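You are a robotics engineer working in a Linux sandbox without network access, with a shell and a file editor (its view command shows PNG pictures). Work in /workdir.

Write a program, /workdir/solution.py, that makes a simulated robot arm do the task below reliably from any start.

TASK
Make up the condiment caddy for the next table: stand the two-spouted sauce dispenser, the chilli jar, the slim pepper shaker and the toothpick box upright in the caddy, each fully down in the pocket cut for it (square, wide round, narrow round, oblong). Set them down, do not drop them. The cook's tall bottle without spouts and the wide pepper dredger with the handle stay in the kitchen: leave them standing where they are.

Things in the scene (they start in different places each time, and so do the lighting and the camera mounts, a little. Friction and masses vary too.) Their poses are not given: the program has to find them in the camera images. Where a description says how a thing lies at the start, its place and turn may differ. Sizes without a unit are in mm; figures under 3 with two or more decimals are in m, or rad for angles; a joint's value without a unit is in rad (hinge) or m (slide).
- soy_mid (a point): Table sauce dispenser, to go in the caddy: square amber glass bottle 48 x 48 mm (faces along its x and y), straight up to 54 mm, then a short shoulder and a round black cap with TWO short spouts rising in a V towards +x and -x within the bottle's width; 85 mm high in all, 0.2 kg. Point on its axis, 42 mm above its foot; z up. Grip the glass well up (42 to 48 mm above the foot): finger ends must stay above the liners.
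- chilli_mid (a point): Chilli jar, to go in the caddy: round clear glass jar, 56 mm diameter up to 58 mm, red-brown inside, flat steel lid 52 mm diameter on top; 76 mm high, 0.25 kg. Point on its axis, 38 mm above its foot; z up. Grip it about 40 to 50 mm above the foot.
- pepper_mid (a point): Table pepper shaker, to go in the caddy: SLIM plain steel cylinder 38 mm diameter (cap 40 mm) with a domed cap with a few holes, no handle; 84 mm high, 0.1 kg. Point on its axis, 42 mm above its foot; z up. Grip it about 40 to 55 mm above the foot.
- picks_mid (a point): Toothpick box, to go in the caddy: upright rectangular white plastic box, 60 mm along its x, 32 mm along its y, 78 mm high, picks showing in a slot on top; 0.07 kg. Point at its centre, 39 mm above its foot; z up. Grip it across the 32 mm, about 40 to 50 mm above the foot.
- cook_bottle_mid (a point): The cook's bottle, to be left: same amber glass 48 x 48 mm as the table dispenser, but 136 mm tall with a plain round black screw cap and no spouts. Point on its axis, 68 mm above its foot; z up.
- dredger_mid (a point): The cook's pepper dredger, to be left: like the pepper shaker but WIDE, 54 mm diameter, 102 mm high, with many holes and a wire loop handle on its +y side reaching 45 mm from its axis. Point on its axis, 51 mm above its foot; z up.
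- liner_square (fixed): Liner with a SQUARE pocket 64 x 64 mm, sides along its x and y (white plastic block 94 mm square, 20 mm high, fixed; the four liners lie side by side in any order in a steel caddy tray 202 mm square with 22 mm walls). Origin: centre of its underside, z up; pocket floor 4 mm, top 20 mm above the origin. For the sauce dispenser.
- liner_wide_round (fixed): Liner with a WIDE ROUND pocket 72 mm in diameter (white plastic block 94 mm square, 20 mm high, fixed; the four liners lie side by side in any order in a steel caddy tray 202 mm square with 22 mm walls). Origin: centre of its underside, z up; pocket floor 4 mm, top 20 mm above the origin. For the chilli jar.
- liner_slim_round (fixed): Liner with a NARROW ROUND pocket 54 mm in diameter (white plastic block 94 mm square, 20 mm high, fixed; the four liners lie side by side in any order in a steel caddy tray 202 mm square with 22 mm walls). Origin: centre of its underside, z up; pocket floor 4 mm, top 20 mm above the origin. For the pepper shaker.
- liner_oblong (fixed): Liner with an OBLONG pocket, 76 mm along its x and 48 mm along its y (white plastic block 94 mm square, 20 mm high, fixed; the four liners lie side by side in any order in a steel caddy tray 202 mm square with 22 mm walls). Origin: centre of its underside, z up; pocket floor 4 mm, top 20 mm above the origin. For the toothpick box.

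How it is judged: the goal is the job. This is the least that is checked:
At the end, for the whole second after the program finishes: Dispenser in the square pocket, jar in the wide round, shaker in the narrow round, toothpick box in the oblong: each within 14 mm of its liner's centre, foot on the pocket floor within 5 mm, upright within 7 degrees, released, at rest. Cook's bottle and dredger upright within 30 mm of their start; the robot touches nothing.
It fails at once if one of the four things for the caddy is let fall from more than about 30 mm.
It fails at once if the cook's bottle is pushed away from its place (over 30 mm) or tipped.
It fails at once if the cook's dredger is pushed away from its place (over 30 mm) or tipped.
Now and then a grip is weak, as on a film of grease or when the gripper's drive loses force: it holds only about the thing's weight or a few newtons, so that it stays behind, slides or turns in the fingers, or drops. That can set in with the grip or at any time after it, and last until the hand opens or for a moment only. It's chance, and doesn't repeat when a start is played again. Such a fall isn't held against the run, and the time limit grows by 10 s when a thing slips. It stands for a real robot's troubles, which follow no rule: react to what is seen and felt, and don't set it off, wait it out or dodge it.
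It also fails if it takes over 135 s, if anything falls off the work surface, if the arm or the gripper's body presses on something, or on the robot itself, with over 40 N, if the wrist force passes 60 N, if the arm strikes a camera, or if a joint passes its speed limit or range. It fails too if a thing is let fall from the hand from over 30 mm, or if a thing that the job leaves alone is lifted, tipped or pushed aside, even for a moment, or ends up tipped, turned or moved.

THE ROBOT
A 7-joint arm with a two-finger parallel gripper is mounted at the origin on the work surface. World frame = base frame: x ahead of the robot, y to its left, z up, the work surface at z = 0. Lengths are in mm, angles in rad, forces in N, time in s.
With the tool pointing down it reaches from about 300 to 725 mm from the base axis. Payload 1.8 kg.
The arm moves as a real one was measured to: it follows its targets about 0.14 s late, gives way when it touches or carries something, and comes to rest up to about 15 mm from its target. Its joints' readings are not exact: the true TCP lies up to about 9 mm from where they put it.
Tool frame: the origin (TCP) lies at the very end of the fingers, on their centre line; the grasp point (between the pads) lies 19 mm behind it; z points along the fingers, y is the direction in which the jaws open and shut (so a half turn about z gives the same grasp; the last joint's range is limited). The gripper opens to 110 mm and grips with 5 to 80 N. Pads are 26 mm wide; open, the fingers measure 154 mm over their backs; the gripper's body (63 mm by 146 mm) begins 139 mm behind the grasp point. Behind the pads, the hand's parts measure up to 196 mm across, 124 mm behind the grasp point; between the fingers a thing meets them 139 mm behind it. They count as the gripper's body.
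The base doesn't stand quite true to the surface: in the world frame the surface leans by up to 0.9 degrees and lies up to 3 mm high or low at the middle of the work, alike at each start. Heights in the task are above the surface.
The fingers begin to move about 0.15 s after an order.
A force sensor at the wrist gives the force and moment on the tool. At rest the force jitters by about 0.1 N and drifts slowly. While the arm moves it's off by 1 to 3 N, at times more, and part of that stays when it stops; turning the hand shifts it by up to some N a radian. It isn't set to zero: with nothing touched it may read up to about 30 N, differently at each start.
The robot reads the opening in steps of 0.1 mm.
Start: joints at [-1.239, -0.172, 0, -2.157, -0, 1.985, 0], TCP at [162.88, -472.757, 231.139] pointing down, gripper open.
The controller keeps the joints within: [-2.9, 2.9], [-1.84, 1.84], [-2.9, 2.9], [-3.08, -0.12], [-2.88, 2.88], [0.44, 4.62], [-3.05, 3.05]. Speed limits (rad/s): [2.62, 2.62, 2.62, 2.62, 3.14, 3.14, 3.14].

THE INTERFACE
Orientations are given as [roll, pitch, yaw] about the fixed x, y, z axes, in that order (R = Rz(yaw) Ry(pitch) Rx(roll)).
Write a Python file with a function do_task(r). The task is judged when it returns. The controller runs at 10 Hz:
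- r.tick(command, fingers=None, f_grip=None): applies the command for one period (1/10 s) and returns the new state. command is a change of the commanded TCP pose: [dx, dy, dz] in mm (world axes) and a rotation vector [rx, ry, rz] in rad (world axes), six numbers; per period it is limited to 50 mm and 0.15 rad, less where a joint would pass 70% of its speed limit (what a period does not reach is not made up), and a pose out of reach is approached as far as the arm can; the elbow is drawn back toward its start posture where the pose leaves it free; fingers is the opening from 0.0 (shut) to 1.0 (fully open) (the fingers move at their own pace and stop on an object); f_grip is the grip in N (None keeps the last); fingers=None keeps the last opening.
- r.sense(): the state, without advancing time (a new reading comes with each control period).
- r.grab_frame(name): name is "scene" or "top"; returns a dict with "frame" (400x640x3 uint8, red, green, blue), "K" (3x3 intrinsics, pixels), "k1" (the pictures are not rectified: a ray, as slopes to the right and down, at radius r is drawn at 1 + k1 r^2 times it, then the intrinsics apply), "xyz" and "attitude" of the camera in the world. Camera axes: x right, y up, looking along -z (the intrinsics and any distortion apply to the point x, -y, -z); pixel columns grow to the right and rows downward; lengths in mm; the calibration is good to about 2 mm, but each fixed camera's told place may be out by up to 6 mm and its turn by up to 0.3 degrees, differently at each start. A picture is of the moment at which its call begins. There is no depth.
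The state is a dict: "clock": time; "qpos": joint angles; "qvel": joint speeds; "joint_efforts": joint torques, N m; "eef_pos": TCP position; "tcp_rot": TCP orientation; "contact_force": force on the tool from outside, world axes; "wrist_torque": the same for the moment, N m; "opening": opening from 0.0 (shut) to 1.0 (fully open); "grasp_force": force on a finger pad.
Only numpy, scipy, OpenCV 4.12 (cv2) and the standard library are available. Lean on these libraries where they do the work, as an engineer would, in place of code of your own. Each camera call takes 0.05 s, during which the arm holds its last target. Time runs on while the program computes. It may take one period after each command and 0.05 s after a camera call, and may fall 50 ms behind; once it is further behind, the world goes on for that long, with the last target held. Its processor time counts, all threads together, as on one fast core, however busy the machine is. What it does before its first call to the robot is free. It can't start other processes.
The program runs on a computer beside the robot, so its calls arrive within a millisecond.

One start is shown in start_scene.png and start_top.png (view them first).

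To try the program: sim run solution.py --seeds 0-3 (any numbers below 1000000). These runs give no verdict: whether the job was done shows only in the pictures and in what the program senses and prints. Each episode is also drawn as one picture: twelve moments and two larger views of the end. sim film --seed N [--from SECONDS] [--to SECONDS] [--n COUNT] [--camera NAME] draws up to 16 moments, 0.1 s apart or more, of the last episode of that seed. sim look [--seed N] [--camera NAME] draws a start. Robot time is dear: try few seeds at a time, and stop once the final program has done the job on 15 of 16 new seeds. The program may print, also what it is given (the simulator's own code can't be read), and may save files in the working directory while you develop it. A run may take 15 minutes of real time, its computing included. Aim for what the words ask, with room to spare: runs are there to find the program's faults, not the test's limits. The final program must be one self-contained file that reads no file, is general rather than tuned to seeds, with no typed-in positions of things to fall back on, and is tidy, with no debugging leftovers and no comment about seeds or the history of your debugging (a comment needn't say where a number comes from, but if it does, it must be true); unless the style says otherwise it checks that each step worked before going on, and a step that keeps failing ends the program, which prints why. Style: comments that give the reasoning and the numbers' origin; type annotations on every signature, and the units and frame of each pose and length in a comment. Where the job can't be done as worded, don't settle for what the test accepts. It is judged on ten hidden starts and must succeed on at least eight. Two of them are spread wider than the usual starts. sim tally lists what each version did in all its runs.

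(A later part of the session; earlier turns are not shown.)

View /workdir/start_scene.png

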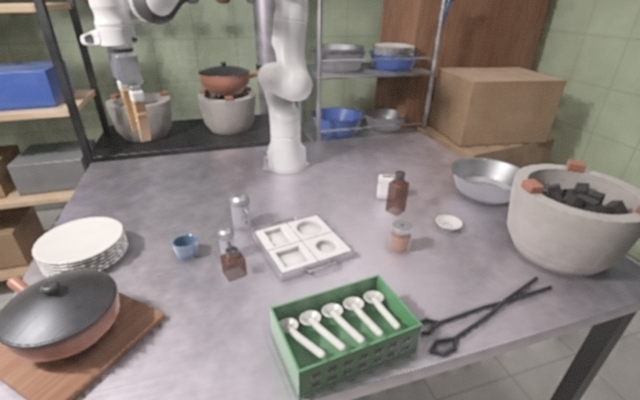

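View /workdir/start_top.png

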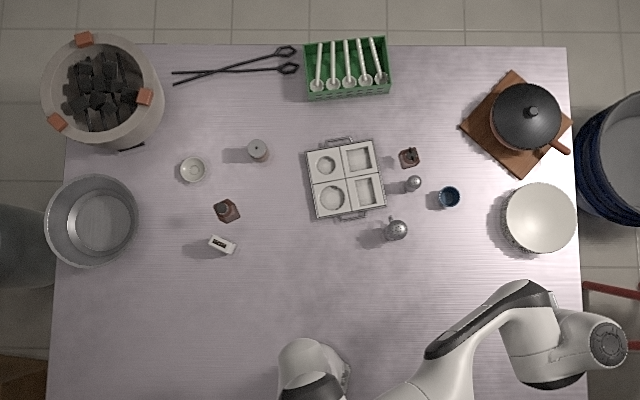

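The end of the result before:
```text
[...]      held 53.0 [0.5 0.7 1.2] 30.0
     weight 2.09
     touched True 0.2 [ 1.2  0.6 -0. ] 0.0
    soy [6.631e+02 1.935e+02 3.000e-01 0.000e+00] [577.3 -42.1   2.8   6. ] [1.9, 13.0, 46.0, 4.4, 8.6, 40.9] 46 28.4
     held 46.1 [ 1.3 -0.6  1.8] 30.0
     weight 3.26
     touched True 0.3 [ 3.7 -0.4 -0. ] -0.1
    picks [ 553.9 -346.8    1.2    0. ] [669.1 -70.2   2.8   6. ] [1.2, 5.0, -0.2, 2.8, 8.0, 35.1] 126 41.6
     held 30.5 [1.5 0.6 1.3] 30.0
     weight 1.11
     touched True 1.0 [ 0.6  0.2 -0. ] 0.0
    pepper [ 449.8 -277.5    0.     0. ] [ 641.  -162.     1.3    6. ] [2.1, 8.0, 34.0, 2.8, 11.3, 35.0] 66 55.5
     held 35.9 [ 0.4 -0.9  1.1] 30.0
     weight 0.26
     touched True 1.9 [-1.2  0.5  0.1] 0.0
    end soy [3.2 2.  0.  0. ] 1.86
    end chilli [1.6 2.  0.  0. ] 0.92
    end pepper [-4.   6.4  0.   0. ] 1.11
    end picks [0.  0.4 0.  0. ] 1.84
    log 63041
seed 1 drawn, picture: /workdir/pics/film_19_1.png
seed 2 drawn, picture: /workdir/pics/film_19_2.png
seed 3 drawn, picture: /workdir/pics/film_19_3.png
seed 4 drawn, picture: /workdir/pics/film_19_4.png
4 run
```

```bash
cd /workdir; python3 endv.py 46464 44277 73026 63041; python3 - <<'E'
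s=open('sight.py').read()
s=s.replace("n,f,s=fr[R.i];ok=e.add_sighting(n,s)","n,f,s=fr[R.i];ok=e.add_sighting(n,s,e.photograph(n,2))")
a=s.index("        t=V.make_template");b=s.index(": cv2.circle")
s=s[:a]+"        for p in V.trace(V.outline(cam.project(Rot.from_euler('xyz',s['tcp_rot']).apply(V.FINGER_TIPS)+s['eef_pos'])),1)[0]"+s[b:]
open('sight.py','w').write(s)
E
python3 sight.py 46464 44277 73026 63041; python3 show.py 46464 61 70 | cut -c1-150
```

View /workdir/s.png

View /workdir/t.png

```text
61.0 [675.0 163.0  26.1] [0.2 0.1 2.0] [0.0 0.0 0.0] F [-0.5 -3.4 -1.7] op 54.0 gf 0.0
61.1 [675.0 163.0  26.1] [0.3 0.2 1.7] [0.0 0.0 0.0] F [-0.7 -3.3 -1.9] op 49.9 gf 0.0
61.2 [675.0 163.0  26.1] [0.5 0.3 1.7] [0.0 0.0 0.0] F [-0.5 -3.4 -1.7] op 43.5 gf 0.0
61.3 [675.0 163.0  26.1] [0.5 0.3 1.7] [0.0 0.0 0.0] F [-0.4 -3.5 -0.6] op 37.0 gf 6.4
61.4 [675.0 163.0  26.1] [0.5 0.3 1.7] [0.0 0.0 0.0] F [-1.0 -3.7 -0.7] op 36.0 gf 30.2
61.5 [675.0 163.0  26.1] [0.7 0.4 1.7] [0.0 0.0 0.0] F [-0.5 -3.7 -1.9] op 36.3 gf 10.4
61.6 [675.0 163.0  26.1] [0.7 0.4 1.7] [-0.1 -0.1  1.2] F [-0.4 -3.7 -2.0] op 36.5 gf 8.0
61.7 [675.0 163.0  27.6] [0.7 0.4 0.2] [-0.1 -0.1  4.3] F [-0.5 -3.6 -1.8] op 36.6 gf 7.9
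61.8 [675.0 163.0  32.1] [ 0.7  0.4 -4.3] [-0.1 -0.0  7.4] F [-0.3 -3.5 -2.7] op 36.6 gf 7.9
61.9 [675.0 163.0  39.6] [  0.7   0.4 -11.7] [-0.1 -0.0 10.7] F [-0.6 -2.7 -2.9] op 36.6 gf 7.9
62.0 [675.0 163.0  50.1] [  1.3   0.4 -20.9] [-0.2 -0.0 14.2] F [ 0.3 -3.9 -4.0] op 36.6 gf 7.9
62.1 [675.0 163.0  63.5] [  2.2   0.4 -29.2] [-0.3 -0.0 17.5] F [-0.6 -4.8 -3.6] op 36.6 gf 7.9
62.2 [675.0 163.0  80.0] [  2.4   0.2 -34.6] [-0.3 -0.0 17.4] F [ 0.4 -5.1 -3.4] op 36.6 gf 7.9
62.3 [675.0 163.0  96.4] [  2.6  -0.0 -34.5] [-0.3  0.0 14.1] F [-1.9 -3.2 -2.6] op 36.6 gf 7.9
62.4 [675.0 163.0 109.9] [  2.8  -0.0 -28.5] [-0.3  0.0 10.7] F [-0.1 -3.3 -3.2] op 36.6 gf 7.9
62.5 [675.0 163.0 120.4] [  2.7   0.0 -20.3] [-0.3 -0.0  7.4] F [-0.8 -3.5 -3.0] op 36.6 gf 7.9
62.6 [675.0 163.0 127.8] [  2.2   0.0 -13.1] [-0.2 -0.0  4.4] F [-0.3 -3.5 -2.0] op 36.6 gf 7.9
62.7 [675.0 163.0 132.3] [ 1.5  0.0 -8.0] [-0.2 -0.0  1.5] F [-0.1 -3.7 -2.3] op 36.6 gf 7.9
62.8 [675.0 163.0 133.8] [ 1.1 -0.0 -4.6] [0.0 0.0 0.0] F [-0.4 -3.4 -3.0] op 36.6 gf 7.9
62.9 [675.0 163.0 133.8] [ 0.9 -0.0 -3.3] [0.0 0.0 0.0] F [-0.1 -3.6 -2.9] op 36.6 gf 7.9
63.0 [675.0 163.0 133.8] [ 0.6 -0.2 -3.3] [0.0 0.0 0.0] F [-0.1 -3.4 -3.0] op 36.6 gf 7.9
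63.1 [675.0 163.0 133.8] [ 0.4 -0.3 -3.4] [0.0 0.0 0.0] F [-0.2 -3.7 -3.0] op 36.6 gf 7.9
63.2 [675.0 163.0 133.8] [ 0.4 -0.3 -3.4] [0.0 0.0 0.0] F [-0.1 -3.6 -2.9] op 36.6 gf 7.9
63.4 [675.0 163.0 133.8] [ 0.4 -0.3 -3.4] [-1.4 -0.1  0.5] F [-0.3 -3.6 -3.1] op 36.6 gf 7.9
63.5 [673.7 162.8 133.8] [ 1.7 -0.1 -3.4] [-4.1 -0.5  0.4] F [-0.5 -3.4 -3.2] op 36.6 gf 7.9
63.5 [669.6 162.2 133.8] [ 5.7  0.7 -3.4] [-6.9 -1.0  0.4] F [-0.1 -3.3 -3.0] op 36.6 gf 7.9
63.6 [662.8 161.3 133.8] [12.3  1.9 -3.4] [-9.9 -1.4  0.4] F [-0.1 -3.3 -2.1] op 36.6 gf 7.9
63.8 [653.2 159.9 133.7] [19.4  2.8 -3.5] [-12.9  -1.8   0.4] F [ 0.1 -3.8 -1.9] op 36.6 gf 7.9
63.9 [640.9 158.2 133.7] [25.0  3.6 -3.6] [-15.7  -2.2   0.4] F [ 0.7 -2.3 -3.5] op 36.6 gf 7.9
64.0 [625.9 156.0 133.7] [30.7  4.9 -3.1] [-18.5  -2.7   0.3] F [ 1.0 -2.5 -2.9] op 36.6 gf 7.9
64.0 [608.1 153.5 133.6] [35.9  6.2 -2.2] [-20.0  -3.0   0.2] F [-0.7 -2.1 -2.3] op 36.6 gf 7.9
64.2 [589.0 150.8 133.5] [39.2  7.1 -1.1] [-20.0  -3.0   0.0] F [-2.2 -1.6 -2.4] op 36.6 gf 7.9
64.2 [569.9 148.1 133.5] [39.6  7.2  0.1] [-19.9  -3.0  -0.1] F [ 1.1 -2.7 -2.6] op 36.6 gf 7.9
64.3 [550.8 145.4 133.4] [38.1  7.0  1.1] [-19.8  -3.0  -0.2] F [-1.4 -1.0 -2.2] op 36.6 gf 7.9
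64.5 [531.6 142.7 133.3] [35.9  6.6  1.8] [-18.2  -2.8  -0.3] F [ 0.5 -3.5 -3.2] op 36.6 gf 7.9
64.5 [513.9 140.2 133.3] [32.3  6.1  2.1] [-15.2  -2.3  -0.3] F [-0.4 -4.1 -4.1] op 36.6 gf 7.9
64.7 [498.9 138.0 133.2] [26.8  5.4  2.1] [-12.3  -1.9  -0.3] F [ 1.6 -3.6 -3.3] op 36.6 gf 7.9
64.8 [486.6 136.3 133.2] [20.6  4.4  1.9] [-9.4 -1.5 -0.2] F [ 0.4 -3.3 -3.4] op 36.6 gf 7.9
64.8 [477.0 134.9 133.2] [14.6  3.0  1.8] [-6.6 -1.0 -0.2] F [-0.4 -2.8 -0.2] op 36.6 gf 7.9
65.0 [470.2 134.0 133.1] [9.1 1.7 1.6] [-3.8 -0.6 -0.2] F [-0.2 -3.4 -3.1] op 36.6 gf 7.9
65.0 [466.1 133.4 133.1] [4.1 1.0 1.4] [-1.0 -0.2 -0.2] F [-0.5 -3.5 -2.8] op 36.6 gf 7.9
65.2 [464.7 133.2 133.1] [-0.7  0.8  1.2] [ 1.6 -0.2 -0.5] F [ 0.2 -3.3 -3.1] op 36.6 gf 7.9
65.2 [464.7 133.2 133.1] [-3.8  0.8  1.1] [ 0.9 -0.4 -1.4] F [ 0.4 -2.8 -3.0] op 36.6 gf 7.9
65.3 [464.7 133.2 131.8] [-4.2  1.1  2.1] [ 0.6 -0.4 -4.1] F [ 0.8 -3.0 -2.9] op 36.6 gf 7.9
65.5 [464.7 133.2 127.7] [-3.8  1.3  5.6] [ 0.8 -0.4 -6.8] F [ 1.0 -2.9 -2.7] op 36.6 gf 7.9
65.5 [464.7 133.2 120.9] [-3.6  1.3 11.0] [ 1.1 -0.4 -9.6] F [ 0.2 -2.7 -3.1] op 36.6 gf 7.9
65.7 [464.7 133.2 111.4] [-4.0  1.2 17.4] [  1.3  -0.3 -12.4] F [ 0.6 -2.4 -2.0] op 36.6 gf 7.9
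65.8 [464.7 133.2  99.1] [-4.4  1.1 23.6] [  1.4  -0.3 -12.5] F [ 0.2 -2.6 -1.1] op 36.6 gf 7.9
65.8 [464.7 133.2  86.9] [-4.5  1.0 26.3] [ 1.2 -0.3 -9.9] F [-0.6 -2.4 -2.2] op 36.6 gf 7.9
66.0 [464.7 133.2  77.4] [-4.2  0.9 23.6] [ 1.1 -0.3 -7.1] F [ 1.3 -4.2 -3.6] op 36.6 gf 7.9
66.0 [464.7 133.2  70.6] [-3.7  0.9 18.0] [ 1.0 -0.2 -4.4] F [ 0.1 -4.1 -3.5] op 36.6 gf 7.9
66.2 [464.7 133.2  66.5] [-3.0  0.8 11.7] [ 0.7 -0.2 -1.6] F [-0.2 -3.3 -3.4] op 36.6 gf 7.9
66.2 [464.7 133.2  65.1] [-2.4  0.7  5.6] [ 0.6 -0.2 -1.2] F [ 0.3 -2.7 -3.6] op 36.6 gf 7.9
66.4 [464.7 133.2  65.1] [-2.1  0.6  1.7] [ 0.6 -0.2 -3.1] F [ 0.3 -3.2 -2.6] op 36.6 gf 7.9
66.5 [464.7 133.2  62.1] [-1.4  0.7  3.7] [ 0.3 -0.2 -3.1] F [ 0.4 -3.3 -2.2] op 36.6 gf 7.9
66.6 [464.7 133.2  59.1] [-0.5  0.9  6.6] [-0.0 -0.3 -3.2] F [ 0.2 -3.0 -2.2] op 36.6 gf 7.9
66.7 [464.7 133.2  56.1] [0.3 1.0 8.5] [-0.2 -0.3 -3.2] F [ 0.1 -3.1 -2.6] op 36.6 gf 7.9
66.8 [464.7 133.2  53.1] [1.0 0.8 9.0] [-0.3 -0.2 -3.3] F [-0.5 -3.0 -2.6] op 36.6 gf 7.9
66.9 [464.7 133.2  50.1] [1.3 0.5 8.7] [-0.4 -0.1 -3.3] F [ 0.5 -3.7 -2.9] op 36.6 gf 7.9
67.0 [464.7 133.2  47.1] [1.4 0.3 8.0] [-0.4 -0.0 -3.2] F [ 0.1 -3.0 -2.4] op 36.6 gf 7.9
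67.1 [464.7 133.2  44.1] [1.3 0.1 7.2] [-0.3 -0.0 -3.2] F [ 0.3 -3.1 -2.3] op 36.6 gf 7.9
67.2 [464.7 133.2  41.1] [ 1.0 -0.1  6.7] [-0.2  0.0 -3.1] F [ 0.5 -2.8 -2.9] op 36.6 gf 7.9
67.3 [464.7 133.2  38.1] [ 0.7 -0.2  6.5] [-0.1  0.1 -3.1] F [-0.0 -3.0 -2.5] op 36.6 gf 7.9
67.4 [464.7 133.2  35.1] [ 0.4 -0.3  6.5] [-0.1  0.1 -3.1] F [ 0.7 -3.0 -2.9] op 36.6 gf 7.9
67.5 [464.7 133.2  32.1] [ 0.3 -0.4  6.6] [-0.1  0.1 -3.1] F [ 1.0 -2.8 -2.8] op 36.6 gf 7.9
67.6 [464.7 133.2  29.1] [ 0.2 -0.5  6.6] [-0.0  0.1 -3.1] F [-0.3 -2.9 -2.0] op 36.6 gf 7.8
67.7 [464.7 133.2  26.1] [ 0.1 -0.5  6.6] [-0.0  0.2 -1.1] F [ 0.0 -2.7 -1.2] op 36.5 gf 7.9
67.8 [464.7 133.2  25.1] [ 0.4 -0.5  5.4] [-0.2  0.1 -0.2] F [ 0.3 -2.8 -1.1] op 36.5 gf 7.9
67.9 [464.7 133.2  25.1] [ 0.7 -0.4  4.2] [-0.3  0.1 -0.3] F [ 0.2 -2.8 -1.1] op 36.5 gf 7.9
68.0 [464.7 133.2  25.1] [ 0.7 -0.4  3.8] [-0.2  0.1 -0.3] F [ 0.1 -3.0 -1.1] op 36.5 gf 7.9
68.1 [464.7 133.2  25.1] [ 0.7 -0.4  3.8] [-0.2  0.1 -0.3] F [ 0.4 -3.1 -1.0] op 36.5 gf 7.9
68.2 [464.7 133.2  25.1] [ 0.7 -0.4  3.8] [-0.2  0.1 -0.3] F [ 0.5 -3.0 -1.0] op 36.5 gf 7.9
68.3 [464.7 133.2  25.1] [ 0.7 -0.3  3.8] [-0.2  0.1 -0.3] F [ 0.5 -3.3 -1.2] op 36.5 gf 7.9
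68.4 [464.7 133.2  25.1] [ 0.7 -0.3  3.7] [-0.2  0.1 -0.3] F [ 0.7 -3.0 -1.1] op 36.5 gf 7.9
68.5 [464.7 133.2  25.1] [ 0.7 -0.3  3.5] [-0.2  0.1 -0.2] F [ 0.6 -3.0 -0.8] op 36.5 gf 7.9
68.6 [464.7 133.2  25.1] [ 0.7 -0.2  3.3] [-0.2  0.1 -0.2] F [ 0.6 -3.1 -0.9] op 36.5 gf 7.9
68.7 [464.7 133.2  25.1] [ 0.7 -0.2  3.1] [0.0 0.0 3.1] F [ 0.5 -3.2 -1.2] op 36.5 gf 7.9
68.8 [464.7 133.2  28.3] [ 0.7 -0.2 -0.1] [0.0 0.0 0.0] F [ 0.5 -3.1 -1.0] op 36.5 gf 7.9
68.9 [464.7 133.2  28.3] [ 0.7 -0.2 -0.1] [0.0 0.0 0.0] F [ 0.2 -3.2 -1.9] op 41.6 gf 0.0
69.0 [464.7 133.2  28.3] [ 0.7 -0.2 -0.1] [0.0 0.0 0.0] F [ 0.5 -2.9 -1.6] op 49.5 gf 0.0
69.1 [464.7 133.2  28.3] [ 0.6 -0.0 -0.1] [0.0 0.0 0.0] F [ 0.2 -3.4 -1.9] op 58.0 gf 0.0
69.2 [464.7 133.2  28.3] [ 0.6  0.1 -0.1] [0.0 0.0 0.0] F [ 0.3 -3.0 -1.7] op 61.3 gf 0.0
69.3 [464.7 133.2  28.3] [ 0.6  0.1 -0.1] [-0.3 -0.1  1.5] F [ 0.5 -3.3 -1.6] op 61.7 gf 0.0
69.4 [464.7 133.2  29.8] [ 0.6  0.1 -1.6] [-0.1 -0.0  4.5] F [ 0.2 -3.4 -1.7] op 61.8 gf 0.0
69.5 [464.7 133.2  34.2] [ 0.6  0.1 -6.1] [-0.1  0.0  7.5] F [ 0.1 -2.9 -1.8] op 61.8 gf 0.0
69.6 [464.7 133.2  41.7] [  0.6   0.0 -13.5] [-0.2  0.0 10.7] F [-0.0 -3.7 -2.9] op 61.8 gf 0.0
69.7 [464.7 133.2  52.1] [  0.6  -0.1 -22.5] [-0.2  0.0 13.9] F [ 0.5 -2.8 -3.3] op 61.8 gf 0.0
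69.8 [464.7 133.2  65.6] [  0.3  -0.1 -30.2] [-0.0  0.1 17.1] F [-0.3 -2.3 -2.9] op 61.8 gf 0.0
69.9 [464.7 133.2  82.0] [  0.7   0.0 -35.4] [-0.3 -0.1 20.0] F [-0.8 -2.3 -3.7] op 61.8 gf 0.0
70.0 [464.7 133.2 101.3] [  1.6   0.4 -38.5] [-0.7 -0.2 19.9] F [ 0.8 -2.9 -1.8] op 61.8 gf 0.0
```

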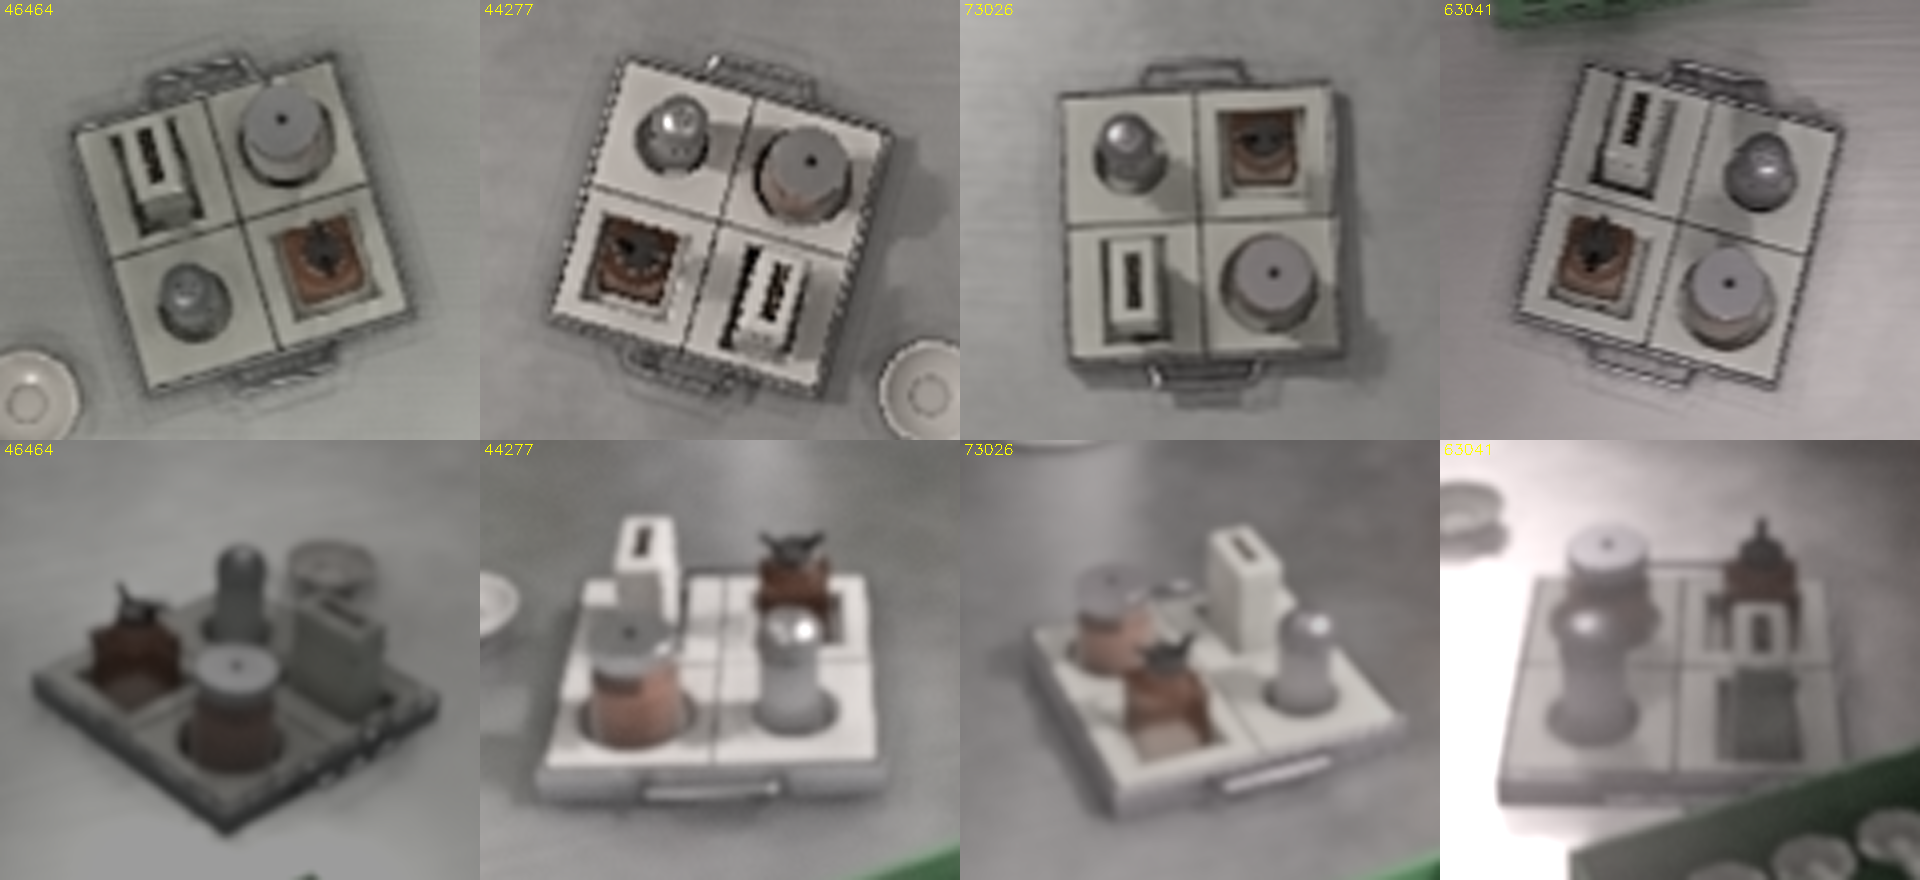

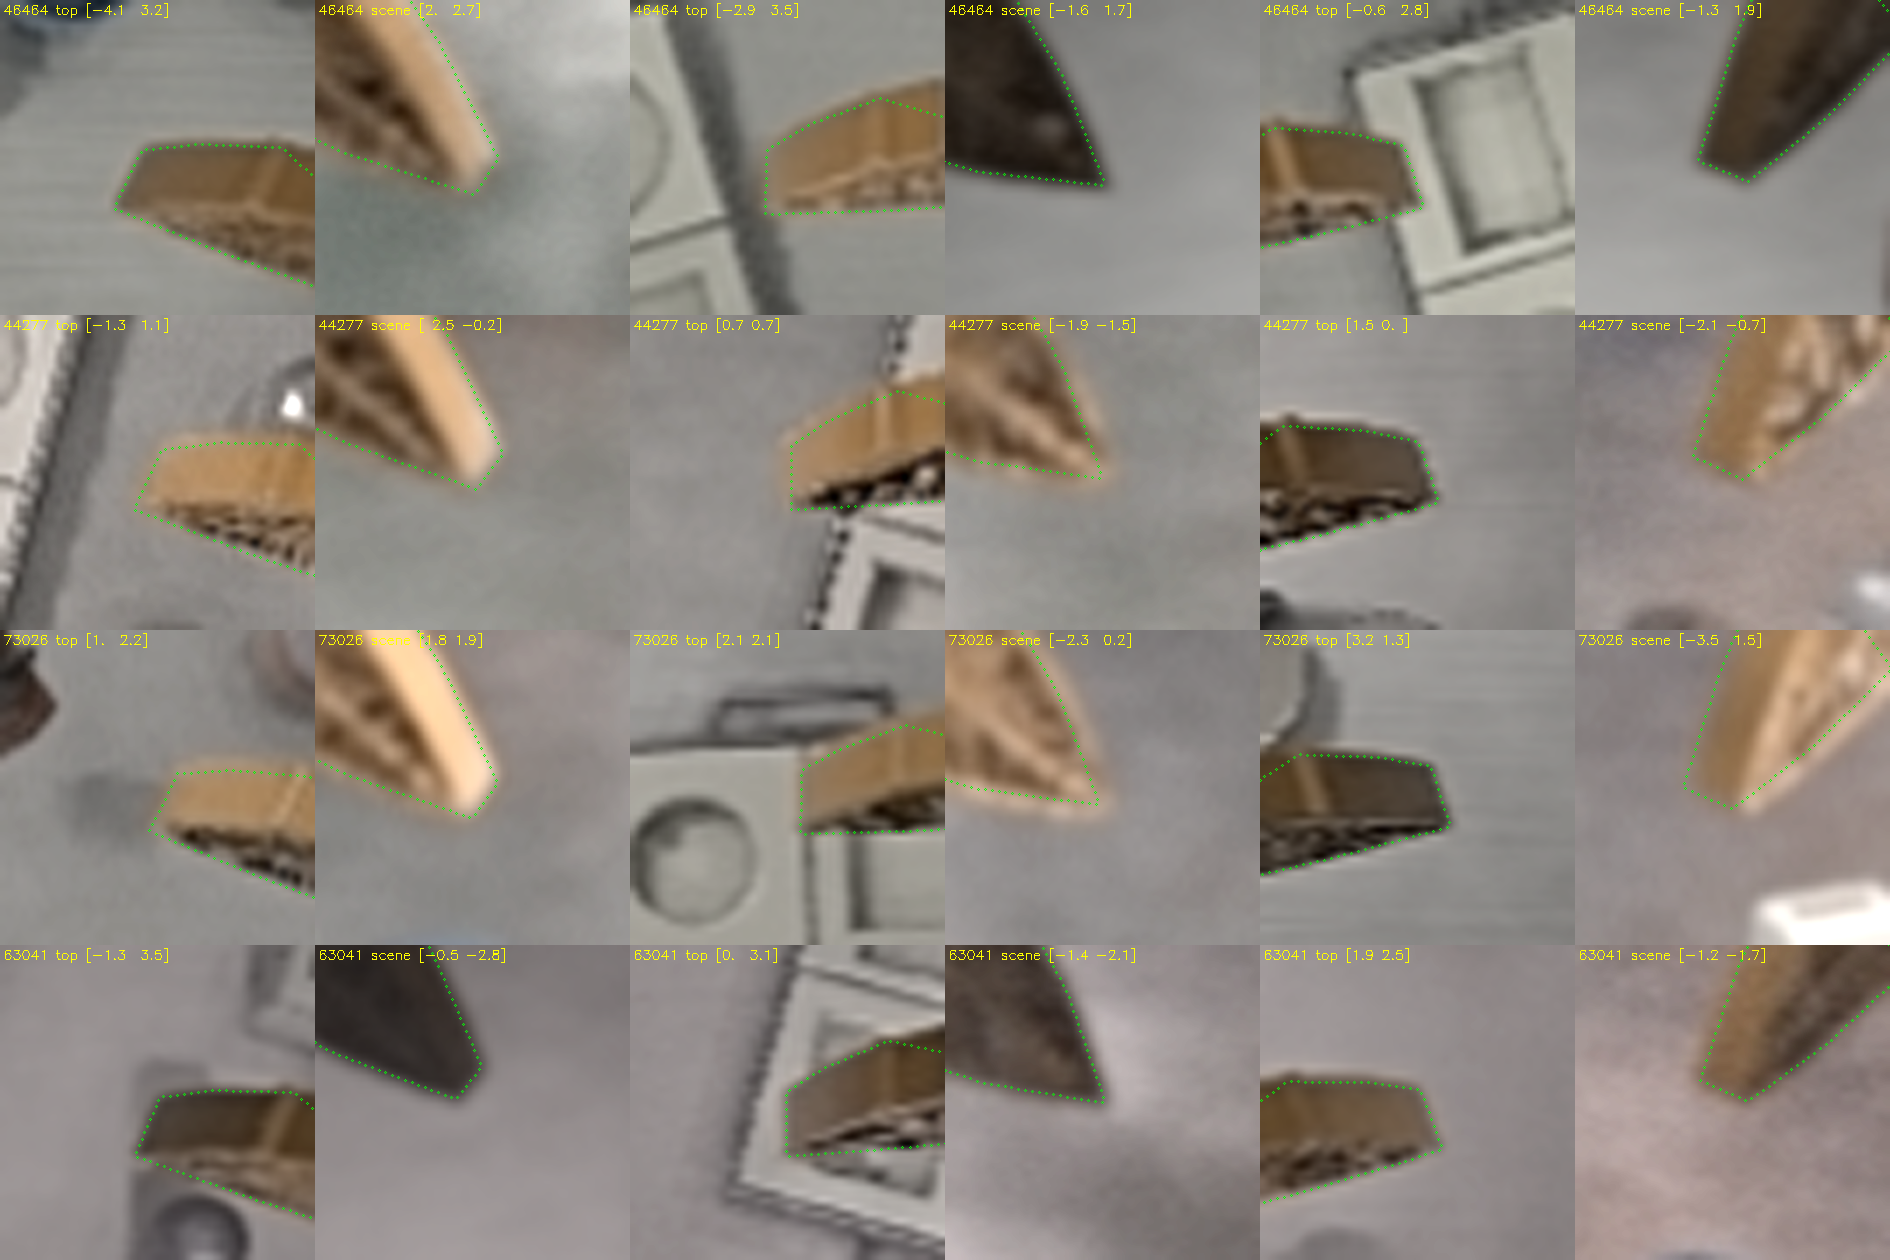

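```bash
cd /workdir; sim tally | tail -4; cat p1.py p2.py p3.py > v.py; cat > st.py <<'E'
from tv import *
from v import *
R=pickle.load(open('data/res.pkl','rb'))
for i,r in R.items():
    c,P,T,cal=r[2];things={n:Find(SHAPES[n],p,0) for n,p in T.items()}
    for n in POCKETS:
        res=[]
        for small in(0,1):
          oth={m:(Find(Shape(size=(56,56,102)),f.pose,0) if m=='dredger' and small else f) for m,f in things.items() if m!=n and (m not in POCKETS)}
          best=max((min((clearance(pointing_down(y).apply(hand_points(WIDTHS[n]))+[*T[n][:2],26],[f]),m) for m,f in oth.items()) for y in T[n][2]+np.arange(0,3.13,SHAPES[n].period or .26)))
          res.append((round(float(best[0])),best[1]))
        if res[0][0]<14:print(i,n,res)
E
python3 st.py
cat > slide.py <<'E'
from v import *
import pickle
for k,order in ((46464,'picks chilli soy pepper'),(44277,'chilli picks soy pepper'),(73026,'picks chilli soy pepper'),(63041,'chilli soy picks pepper')):
    log,fr=pickle.load(open(f'data/run{k}.pkl','rb'))
    class F:
        i=0
        def grab_frame(s,n): s.i+=1;return fr[s.i-1][1]
    r=F();e=Eyes(r);e.look();c=e.find_caddy();e.add_landmark(CADDY,c,22,9)
    for j in range(6):
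        n,f,s=fr[r.i];e.add_sighting(n,s,e.photograph(n,2))
    e.calibration.solve();cam=e.calibration.cameras['scene']
    for j in range(8):
        n,f,s=fr[r.i];name=order.split()[j//2];cues=features(e.photograph(n,1))
        tcp=s['eef_pos']+jacobian(s['qpos'],s['eef_pos'])@e.calibration.joint_errors;Rt=Rotation.from_euler('xyz',s['tcp_rot'])
        hp=hand_points(s['opening']*110);hulls=[outline(cam.project(Rt.apply(hp[hp[:,1]*sg>0])+tcp)) for sg in(1,-1)]
        out=[]
        for sl in range(0,57,7):
            t=make_template(cam,SHAPES[name],turn(s['tcp_rot'][2]),tcp-[0,0,27+sl],1)
            free=(np.max([depth_inside(h,t.pixels) for h in hulls],0)<-1)&(t.weights[:,LIGHT]==0)
            t=Template(t.pixels[free],t.weights[free]).edges_only();t.weights/=np.hypot(*t.weights[:,:2].T).sum()
            out.append(best_shift(t,cues-.6*e.cues['scene'],1)[1])
        print(k,name.ljust(7),np.round(out,2))
E
python3 slide.py
```

```text
version 4, dev.py: 1 runs, on seeds 0; peak wrist force 10 N, highest fall 0 mm, largest shift of a thing to be left alone 0 mm
version 5, dev.py: 1 runs, on seeds 0; peak wrist force 9 N, highest fall 0 mm, largest shift of a thing to be left alone 0 mm
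version 6, dev.py: 4 runs, on seeds 1-4; peak wrist force 8 N, highest fall 0 mm, largest shift of a thing to be left alone 0 mm
The program as it stands hasn't run.
4 picks [(-1, 'dredger'), (14, 'dredger')]
36 picks [(13, 'cook_bottle'), (13, 'cook_bottle')]
40 picks [(-2, 'cook_bottle'), (-2, 'cook_bottle')]
46 soy [(8, 'cook_bottle'), (8, 'cook_bottle')]
47 soy [(13, 'dredger'), (28, 'dredger')]
50 picks [(-6, 'dredger'), (6, 'dredger')]
51 picks [(-12, 'dredger'), (1, 'dredger')]
53 picks [(-2, 'dredger'), (11, 'dredger')]
62 soy [(4, 'cook_bottle'), (4, 'cook_bottle')]
71 soy [(12, 'dredger'), (28, 'dredger')]
71 picks [(-3, 'cook_bottle'), (-3, 'cook_bottle')]
46464 picks   [ 0.62  0.57  0.36  0.2   0.12  0.07 -0.01 -0.11 -0.07]
46464 picks   [ 0.61  0.54  0.44  0.41  0.4   0.32  0.11  0.02 -0.05]
46464 chilli  [0.79 0.72 0.38 0.37 0.22 0.1  0.09 0.13 0.12]
46464 chilli  [0.6  0.5  0.4  0.41 0.31 0.34 0.18 0.15 0.18]
46464 soy     [0.39 0.26 0.35 0.4  0.34 0.25 0.2  0.12 0.13]
46464 soy     [0.48 0.46 0.25 0.27 0.23 0.12 0.09 0.05 0.07]
46464 pepper  [ 0.44  0.38  0.03  0.02  0.03  0.12  0.15 -0.04  0.04]
46464 pepper  [0.67 0.67 0.56 0.53 0.45 0.34 0.28 0.13 0.22]
44277 chilli  [0.44 0.43 0.24 0.27 0.23 0.24 0.15 0.04 0.05]
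44277 chilli  [0.37 0.3  0.18 0.17 0.14 0.07 0.12 0.21 0.21]
44277 picks   [ 0.24  0.18  0.21  0.06 -0.04 -0.01 -0.04 -0.1  -0.14]
44277 picks   [0.42 0.28 0.02 0.21 0.24 0.13 0.12 0.09 0.16]
44277 soy     [0.64 0.64 0.6  0.54 0.43 0.42 0.35 0.11 0.1 ]
44277 soy     [0.66 0.62 0.43 0.38 0.35 0.34 0.26 0.19 0.19]
44277 pepper  [0.45 0.42 0.19 0.16 0.15 0.09 0.12 0.08 0.09]
44277 pepper  [0.5  0.38 0.28 0.26 0.29 0.27 0.2  0.14 0.11]
73026 picks   [ 0.55  0.56  0.45  0.25  0.12  0.01 -0.14 -0.14 -0.04]
73026 picks   [0.37 0.26 0.09 0.09 0.07 0.06 0.02 0.   0.03]
73026 chilli  [ 0.43  0.24  0.19  0.16  0.11  0.05 -0.01  0.09  0.11]
73026 chilli  [0.4  0.24 0.23 0.24 0.24 0.25 0.17 0.2  0.15]
73026 soy     [ 0.57  0.48  0.17  0.05  0.02 -0.1  -0.13 -0.06 -0.02]
73026 soy     [0.44 0.4  0.24 0.17 0.19 0.14 0.11 0.14 0.14]
73026 pepper  [ 0.47  0.45  0.36  0.14  0.15  0.02 -0.01 -0.02  0.14]
73026 pepper  [0.38 0.28 0.11 0.15 0.19 0.16 0.13 0.06 0.08]
63041 chilli  [0.48 0.48 0.19 0.23 0.09 0.06 0.06 0.14 0.11]
63041 chilli  [0.34 0.3  0.22 0.15 0.23 0.2  0.14 0.13 0.18]
63041 soy     [ 0.58  0.4   0.19  0.18  0.09 -0.06 -0.19 -0.08 -0.02]
63041 soy     [0.6  0.6  0.42 0.34 0.33 0.25 0.21 0.21 0.16]
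63041 picks   [ 0.53  0.46  0.33  0.29  0.12  0.05 -0.01  0.03  0.09]
63041 picks   [ 0.59  0.5   0.13 -0.   -0.03  0.01  0.01  0.09  0.1 ]
63041 pepper  [0.77 0.68 0.29 0.21 0.2  0.19 0.13 0.06 0.07]
63041 pepper  [0.14 0.1  0.03 0.09 0.11 0.11 0.07 0.03 0.1 ]
```

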